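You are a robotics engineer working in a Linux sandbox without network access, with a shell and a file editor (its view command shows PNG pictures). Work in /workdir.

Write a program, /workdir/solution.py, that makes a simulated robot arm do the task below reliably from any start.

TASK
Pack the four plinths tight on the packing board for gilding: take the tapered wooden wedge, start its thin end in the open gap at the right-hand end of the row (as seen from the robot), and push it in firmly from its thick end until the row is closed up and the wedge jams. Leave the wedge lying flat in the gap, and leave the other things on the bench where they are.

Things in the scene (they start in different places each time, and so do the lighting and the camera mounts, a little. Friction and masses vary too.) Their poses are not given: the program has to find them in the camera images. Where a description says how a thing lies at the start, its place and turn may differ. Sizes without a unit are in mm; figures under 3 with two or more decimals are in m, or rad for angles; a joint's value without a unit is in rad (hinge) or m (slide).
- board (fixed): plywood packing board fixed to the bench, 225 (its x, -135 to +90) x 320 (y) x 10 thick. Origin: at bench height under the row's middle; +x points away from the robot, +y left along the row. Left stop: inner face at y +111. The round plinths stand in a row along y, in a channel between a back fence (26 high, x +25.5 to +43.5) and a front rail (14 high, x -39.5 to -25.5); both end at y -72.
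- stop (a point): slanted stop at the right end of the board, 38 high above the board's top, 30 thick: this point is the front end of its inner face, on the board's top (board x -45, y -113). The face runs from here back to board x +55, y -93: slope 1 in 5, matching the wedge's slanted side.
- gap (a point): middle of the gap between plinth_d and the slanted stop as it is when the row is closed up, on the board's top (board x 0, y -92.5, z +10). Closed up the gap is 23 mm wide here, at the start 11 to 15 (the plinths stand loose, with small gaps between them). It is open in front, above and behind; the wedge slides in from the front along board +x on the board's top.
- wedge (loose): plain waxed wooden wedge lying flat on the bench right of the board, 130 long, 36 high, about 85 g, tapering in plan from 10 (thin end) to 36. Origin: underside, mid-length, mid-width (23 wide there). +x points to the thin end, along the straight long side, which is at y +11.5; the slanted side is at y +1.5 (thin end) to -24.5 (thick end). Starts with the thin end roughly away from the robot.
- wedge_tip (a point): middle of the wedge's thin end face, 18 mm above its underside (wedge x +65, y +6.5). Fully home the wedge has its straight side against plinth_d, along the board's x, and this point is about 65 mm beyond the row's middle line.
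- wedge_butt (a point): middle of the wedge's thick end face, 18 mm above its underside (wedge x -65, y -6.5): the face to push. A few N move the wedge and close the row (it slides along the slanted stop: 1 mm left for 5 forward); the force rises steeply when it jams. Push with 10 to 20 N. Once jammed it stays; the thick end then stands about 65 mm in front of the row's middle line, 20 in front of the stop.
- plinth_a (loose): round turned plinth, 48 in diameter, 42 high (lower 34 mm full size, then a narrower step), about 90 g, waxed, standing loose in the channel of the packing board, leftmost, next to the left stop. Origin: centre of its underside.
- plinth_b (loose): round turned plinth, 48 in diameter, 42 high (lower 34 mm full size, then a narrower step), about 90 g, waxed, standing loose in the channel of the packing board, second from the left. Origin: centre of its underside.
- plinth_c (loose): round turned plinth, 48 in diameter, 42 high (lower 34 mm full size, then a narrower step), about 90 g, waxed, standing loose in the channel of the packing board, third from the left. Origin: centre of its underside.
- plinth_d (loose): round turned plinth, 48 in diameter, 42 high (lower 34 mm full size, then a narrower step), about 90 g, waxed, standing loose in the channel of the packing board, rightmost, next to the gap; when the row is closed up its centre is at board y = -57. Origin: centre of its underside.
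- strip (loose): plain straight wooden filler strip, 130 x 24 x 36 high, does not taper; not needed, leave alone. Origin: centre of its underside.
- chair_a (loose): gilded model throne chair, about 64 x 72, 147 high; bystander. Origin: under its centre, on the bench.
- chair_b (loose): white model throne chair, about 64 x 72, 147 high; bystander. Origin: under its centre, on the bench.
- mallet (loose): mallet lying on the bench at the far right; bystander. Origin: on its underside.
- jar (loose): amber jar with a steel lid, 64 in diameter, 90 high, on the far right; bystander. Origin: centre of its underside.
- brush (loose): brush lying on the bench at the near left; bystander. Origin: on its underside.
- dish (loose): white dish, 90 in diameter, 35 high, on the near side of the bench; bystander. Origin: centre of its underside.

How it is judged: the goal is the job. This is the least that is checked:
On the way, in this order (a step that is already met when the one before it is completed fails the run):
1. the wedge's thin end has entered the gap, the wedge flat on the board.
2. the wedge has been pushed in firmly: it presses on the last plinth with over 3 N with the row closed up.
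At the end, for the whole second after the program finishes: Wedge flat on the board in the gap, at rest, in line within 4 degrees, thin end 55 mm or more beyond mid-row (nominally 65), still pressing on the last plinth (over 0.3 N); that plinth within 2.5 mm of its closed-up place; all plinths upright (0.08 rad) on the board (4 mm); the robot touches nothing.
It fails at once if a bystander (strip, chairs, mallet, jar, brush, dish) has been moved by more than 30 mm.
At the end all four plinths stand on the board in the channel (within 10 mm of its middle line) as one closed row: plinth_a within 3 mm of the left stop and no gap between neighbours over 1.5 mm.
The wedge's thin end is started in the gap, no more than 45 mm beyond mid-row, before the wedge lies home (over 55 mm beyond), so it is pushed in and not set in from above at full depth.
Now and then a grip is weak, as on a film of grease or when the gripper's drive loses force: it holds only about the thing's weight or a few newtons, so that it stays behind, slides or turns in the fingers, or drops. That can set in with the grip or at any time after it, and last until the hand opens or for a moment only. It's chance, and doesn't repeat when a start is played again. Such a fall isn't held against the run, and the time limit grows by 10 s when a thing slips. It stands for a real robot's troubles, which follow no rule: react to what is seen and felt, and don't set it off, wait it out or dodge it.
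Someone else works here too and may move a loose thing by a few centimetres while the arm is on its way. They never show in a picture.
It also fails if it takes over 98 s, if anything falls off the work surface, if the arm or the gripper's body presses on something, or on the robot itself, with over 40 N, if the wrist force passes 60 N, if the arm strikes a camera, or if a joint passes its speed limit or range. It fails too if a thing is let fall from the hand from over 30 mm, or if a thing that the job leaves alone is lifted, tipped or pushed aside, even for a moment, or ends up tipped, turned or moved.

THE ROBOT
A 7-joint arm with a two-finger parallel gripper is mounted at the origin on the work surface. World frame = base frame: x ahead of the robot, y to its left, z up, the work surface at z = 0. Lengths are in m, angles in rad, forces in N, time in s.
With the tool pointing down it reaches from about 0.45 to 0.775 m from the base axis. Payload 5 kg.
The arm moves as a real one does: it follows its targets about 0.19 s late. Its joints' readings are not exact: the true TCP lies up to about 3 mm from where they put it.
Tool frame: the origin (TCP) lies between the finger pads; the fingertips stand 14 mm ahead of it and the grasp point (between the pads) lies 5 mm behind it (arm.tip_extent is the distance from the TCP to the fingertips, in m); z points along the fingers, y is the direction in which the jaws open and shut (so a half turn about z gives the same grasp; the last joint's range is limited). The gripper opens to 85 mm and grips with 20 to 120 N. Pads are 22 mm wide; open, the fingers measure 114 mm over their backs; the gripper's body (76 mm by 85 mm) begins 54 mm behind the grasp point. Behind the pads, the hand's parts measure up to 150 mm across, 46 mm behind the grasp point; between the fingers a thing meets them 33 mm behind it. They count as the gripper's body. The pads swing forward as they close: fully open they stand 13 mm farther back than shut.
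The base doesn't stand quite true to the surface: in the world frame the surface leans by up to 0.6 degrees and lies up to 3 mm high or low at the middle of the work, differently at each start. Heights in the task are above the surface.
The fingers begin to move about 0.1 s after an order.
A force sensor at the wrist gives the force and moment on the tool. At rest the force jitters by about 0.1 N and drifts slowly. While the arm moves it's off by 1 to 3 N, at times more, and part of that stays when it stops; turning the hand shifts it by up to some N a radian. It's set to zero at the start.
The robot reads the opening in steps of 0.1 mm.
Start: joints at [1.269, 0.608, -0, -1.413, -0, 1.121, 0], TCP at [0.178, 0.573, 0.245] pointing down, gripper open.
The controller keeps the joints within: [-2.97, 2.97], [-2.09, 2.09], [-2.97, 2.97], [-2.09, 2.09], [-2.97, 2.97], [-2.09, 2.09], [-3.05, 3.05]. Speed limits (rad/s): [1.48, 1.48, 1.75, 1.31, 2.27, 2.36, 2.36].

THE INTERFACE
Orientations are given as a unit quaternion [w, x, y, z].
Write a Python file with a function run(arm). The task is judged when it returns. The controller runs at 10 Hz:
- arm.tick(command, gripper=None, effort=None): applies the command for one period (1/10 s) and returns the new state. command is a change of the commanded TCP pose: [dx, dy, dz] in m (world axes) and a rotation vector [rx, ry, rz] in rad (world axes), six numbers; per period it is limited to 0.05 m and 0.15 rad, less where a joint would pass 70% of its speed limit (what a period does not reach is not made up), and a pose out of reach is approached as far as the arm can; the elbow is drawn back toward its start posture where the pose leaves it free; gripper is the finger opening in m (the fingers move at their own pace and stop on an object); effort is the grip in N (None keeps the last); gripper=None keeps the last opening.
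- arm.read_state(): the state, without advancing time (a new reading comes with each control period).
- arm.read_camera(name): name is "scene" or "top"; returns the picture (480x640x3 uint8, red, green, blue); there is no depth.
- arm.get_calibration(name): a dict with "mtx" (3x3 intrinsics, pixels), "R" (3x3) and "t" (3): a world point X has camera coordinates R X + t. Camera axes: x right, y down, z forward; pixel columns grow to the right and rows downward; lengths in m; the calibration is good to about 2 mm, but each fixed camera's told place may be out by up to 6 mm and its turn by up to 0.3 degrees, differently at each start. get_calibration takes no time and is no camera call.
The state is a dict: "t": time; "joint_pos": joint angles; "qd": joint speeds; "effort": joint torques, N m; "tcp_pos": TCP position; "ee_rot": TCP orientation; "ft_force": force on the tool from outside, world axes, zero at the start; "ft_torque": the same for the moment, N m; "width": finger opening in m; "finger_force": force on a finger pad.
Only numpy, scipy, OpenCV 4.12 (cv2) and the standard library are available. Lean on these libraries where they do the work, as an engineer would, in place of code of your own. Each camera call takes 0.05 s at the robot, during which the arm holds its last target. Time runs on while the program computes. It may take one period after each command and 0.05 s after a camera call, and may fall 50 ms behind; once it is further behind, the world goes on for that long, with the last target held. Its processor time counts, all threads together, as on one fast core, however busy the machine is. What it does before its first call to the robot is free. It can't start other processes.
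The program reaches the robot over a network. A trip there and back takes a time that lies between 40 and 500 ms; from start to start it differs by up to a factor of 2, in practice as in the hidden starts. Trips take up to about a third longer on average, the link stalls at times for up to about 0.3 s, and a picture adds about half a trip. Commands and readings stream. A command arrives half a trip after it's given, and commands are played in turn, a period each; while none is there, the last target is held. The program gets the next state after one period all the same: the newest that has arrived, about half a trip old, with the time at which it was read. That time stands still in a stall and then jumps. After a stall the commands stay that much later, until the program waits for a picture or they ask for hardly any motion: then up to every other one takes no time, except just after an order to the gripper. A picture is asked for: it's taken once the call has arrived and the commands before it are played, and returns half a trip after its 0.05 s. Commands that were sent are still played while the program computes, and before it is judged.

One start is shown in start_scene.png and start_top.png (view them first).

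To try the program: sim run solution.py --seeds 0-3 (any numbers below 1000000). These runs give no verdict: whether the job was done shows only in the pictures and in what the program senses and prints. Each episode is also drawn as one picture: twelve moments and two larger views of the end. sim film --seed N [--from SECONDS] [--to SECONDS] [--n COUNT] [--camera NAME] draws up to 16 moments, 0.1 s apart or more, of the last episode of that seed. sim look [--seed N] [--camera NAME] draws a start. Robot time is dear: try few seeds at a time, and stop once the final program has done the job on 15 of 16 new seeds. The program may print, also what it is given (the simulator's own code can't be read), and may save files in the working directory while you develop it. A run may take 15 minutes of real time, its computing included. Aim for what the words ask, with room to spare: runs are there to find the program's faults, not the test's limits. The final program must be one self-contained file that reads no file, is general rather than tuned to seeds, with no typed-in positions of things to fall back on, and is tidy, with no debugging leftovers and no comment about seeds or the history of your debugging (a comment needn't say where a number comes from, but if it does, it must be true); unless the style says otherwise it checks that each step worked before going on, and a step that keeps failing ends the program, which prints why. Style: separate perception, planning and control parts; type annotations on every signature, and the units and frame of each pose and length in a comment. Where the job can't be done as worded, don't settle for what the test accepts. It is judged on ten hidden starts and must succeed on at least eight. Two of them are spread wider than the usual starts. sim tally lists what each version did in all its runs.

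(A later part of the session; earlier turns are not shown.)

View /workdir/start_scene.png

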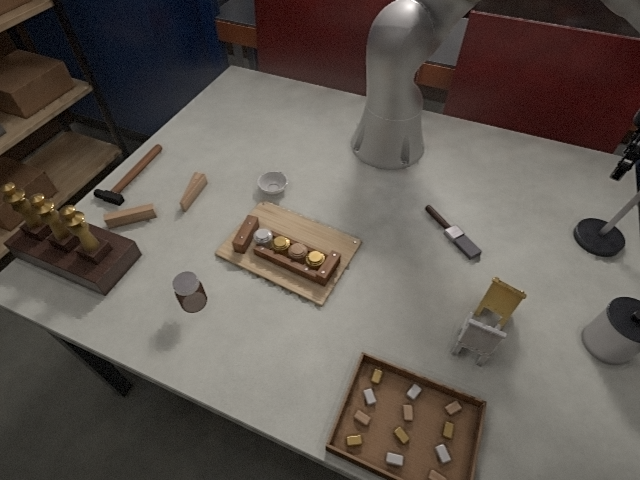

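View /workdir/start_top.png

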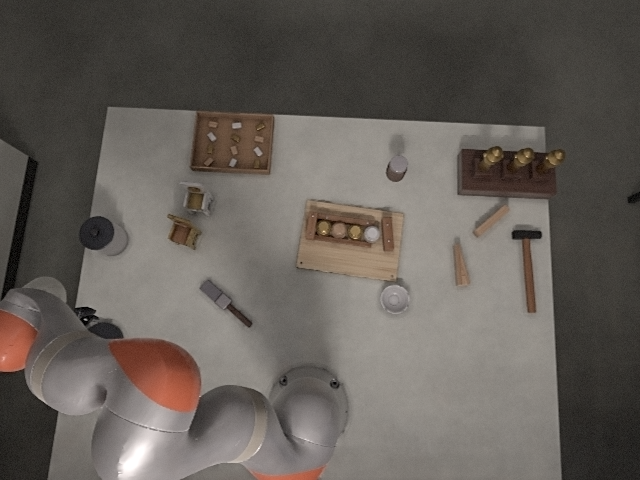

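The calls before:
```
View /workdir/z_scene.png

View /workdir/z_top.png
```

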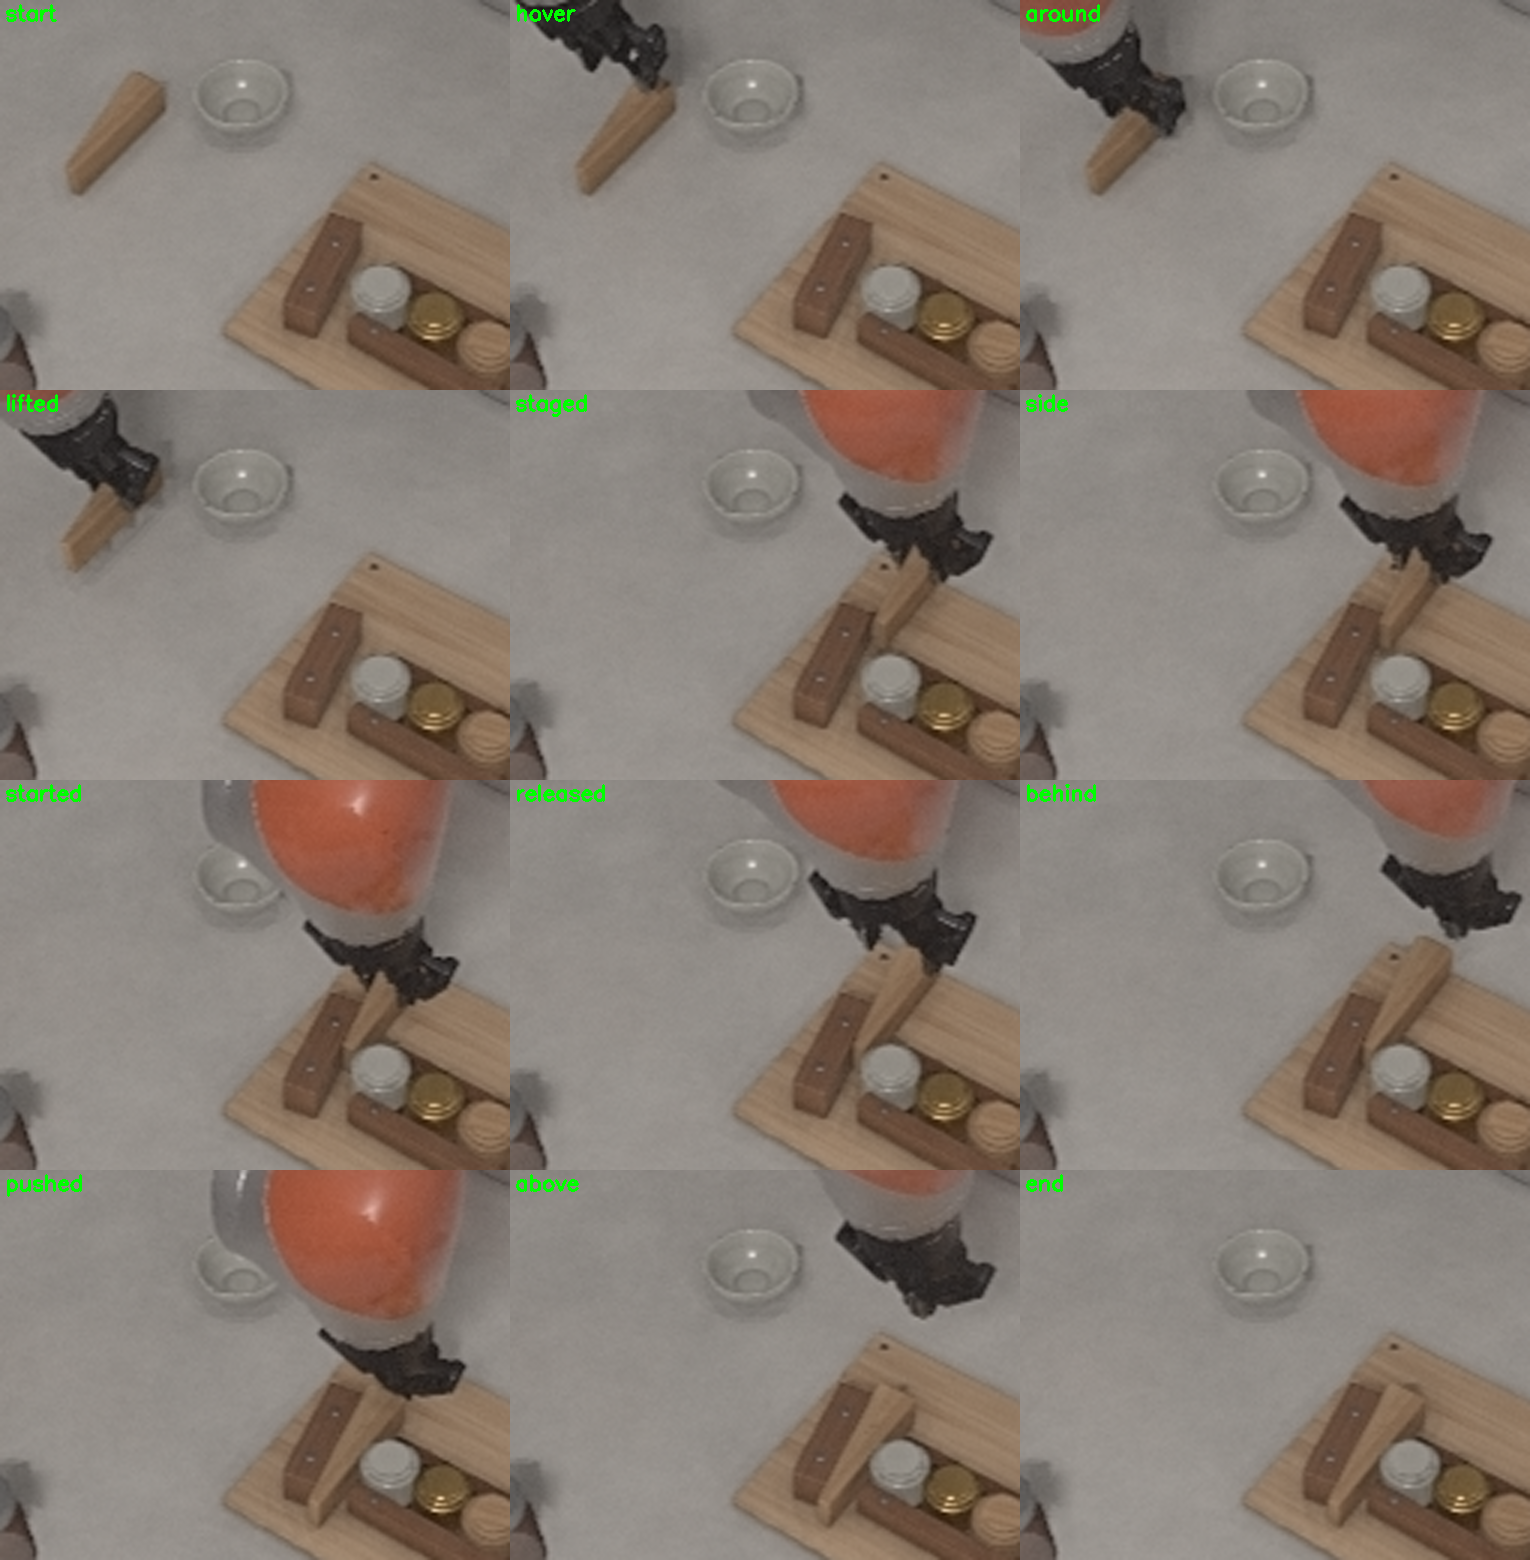

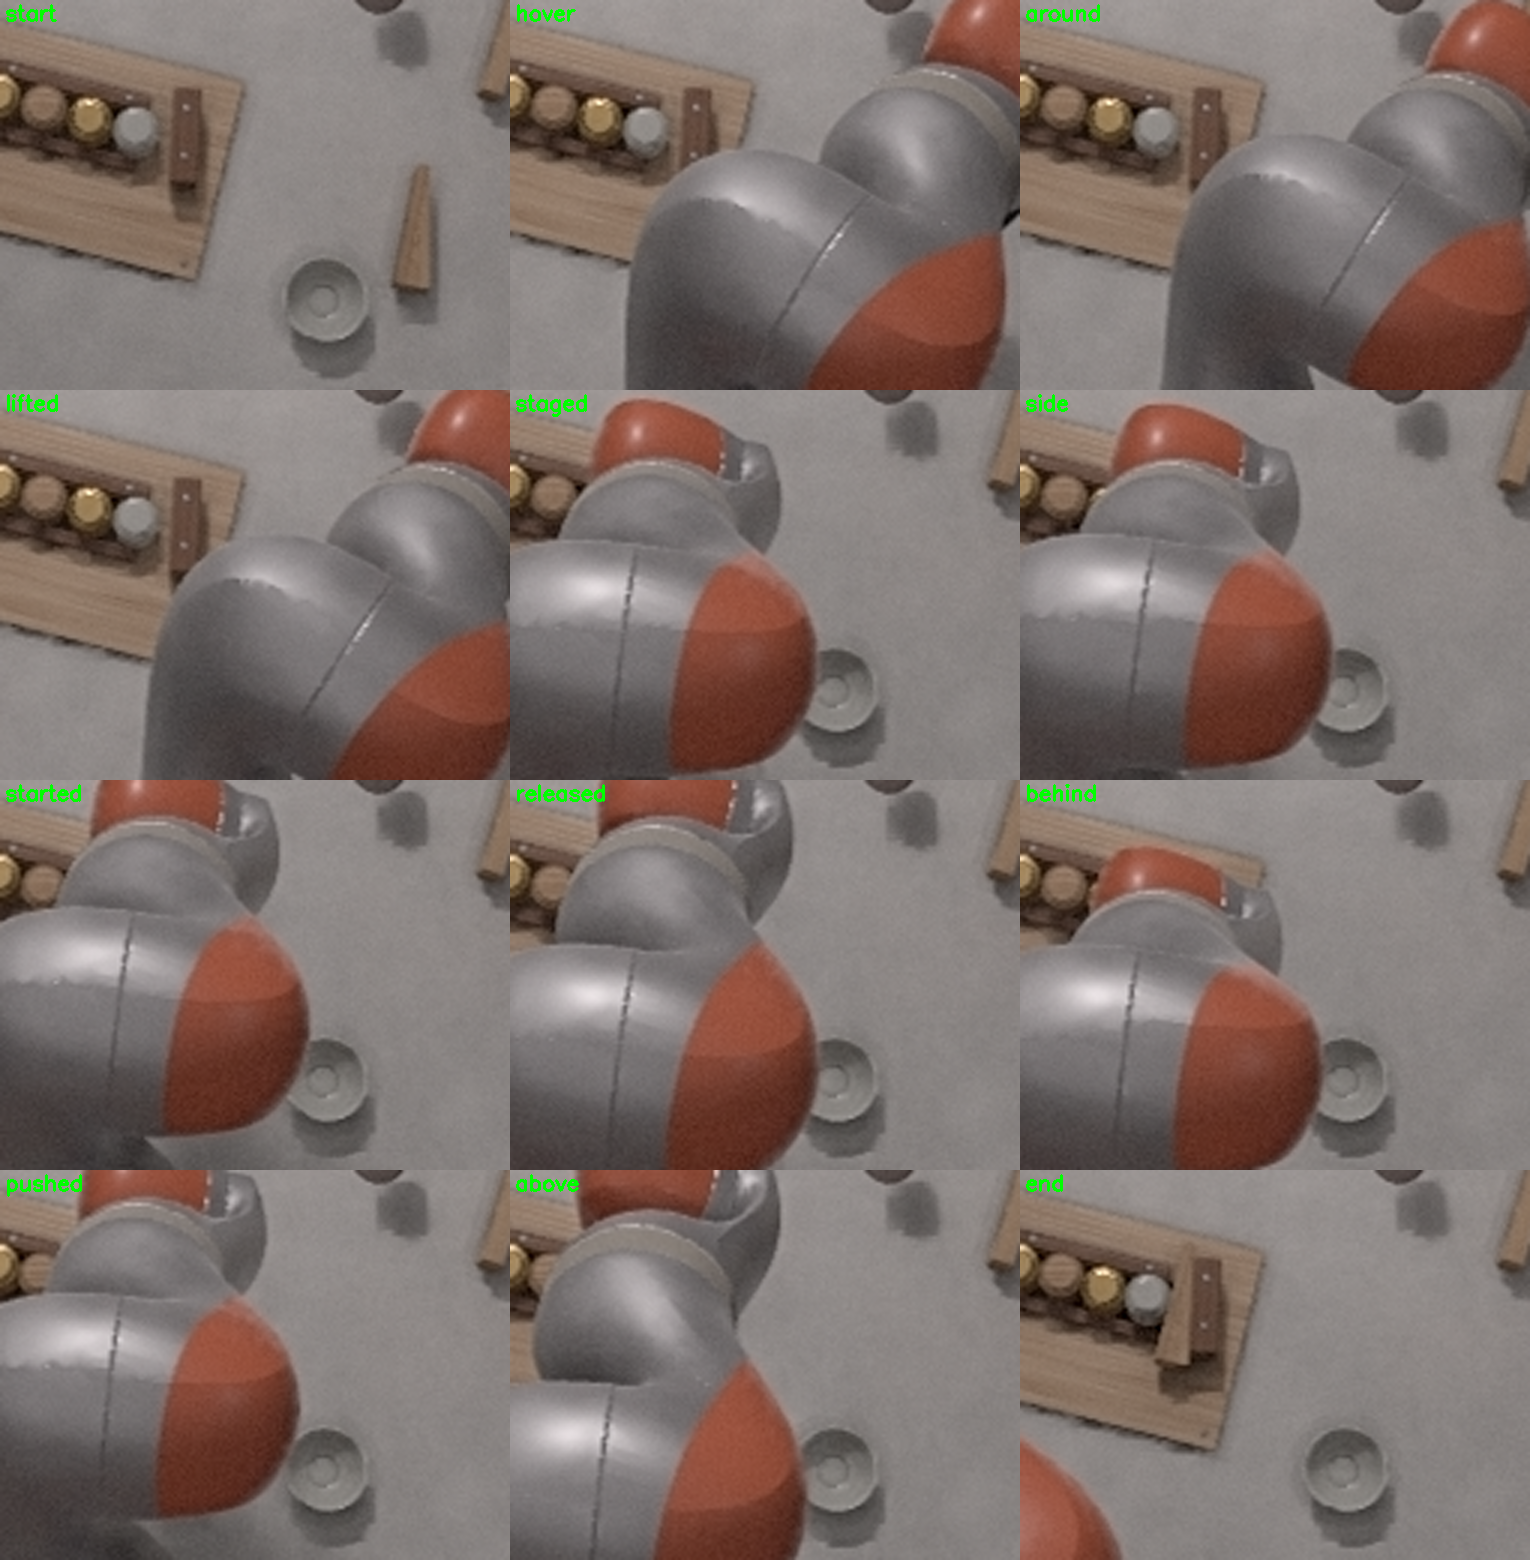

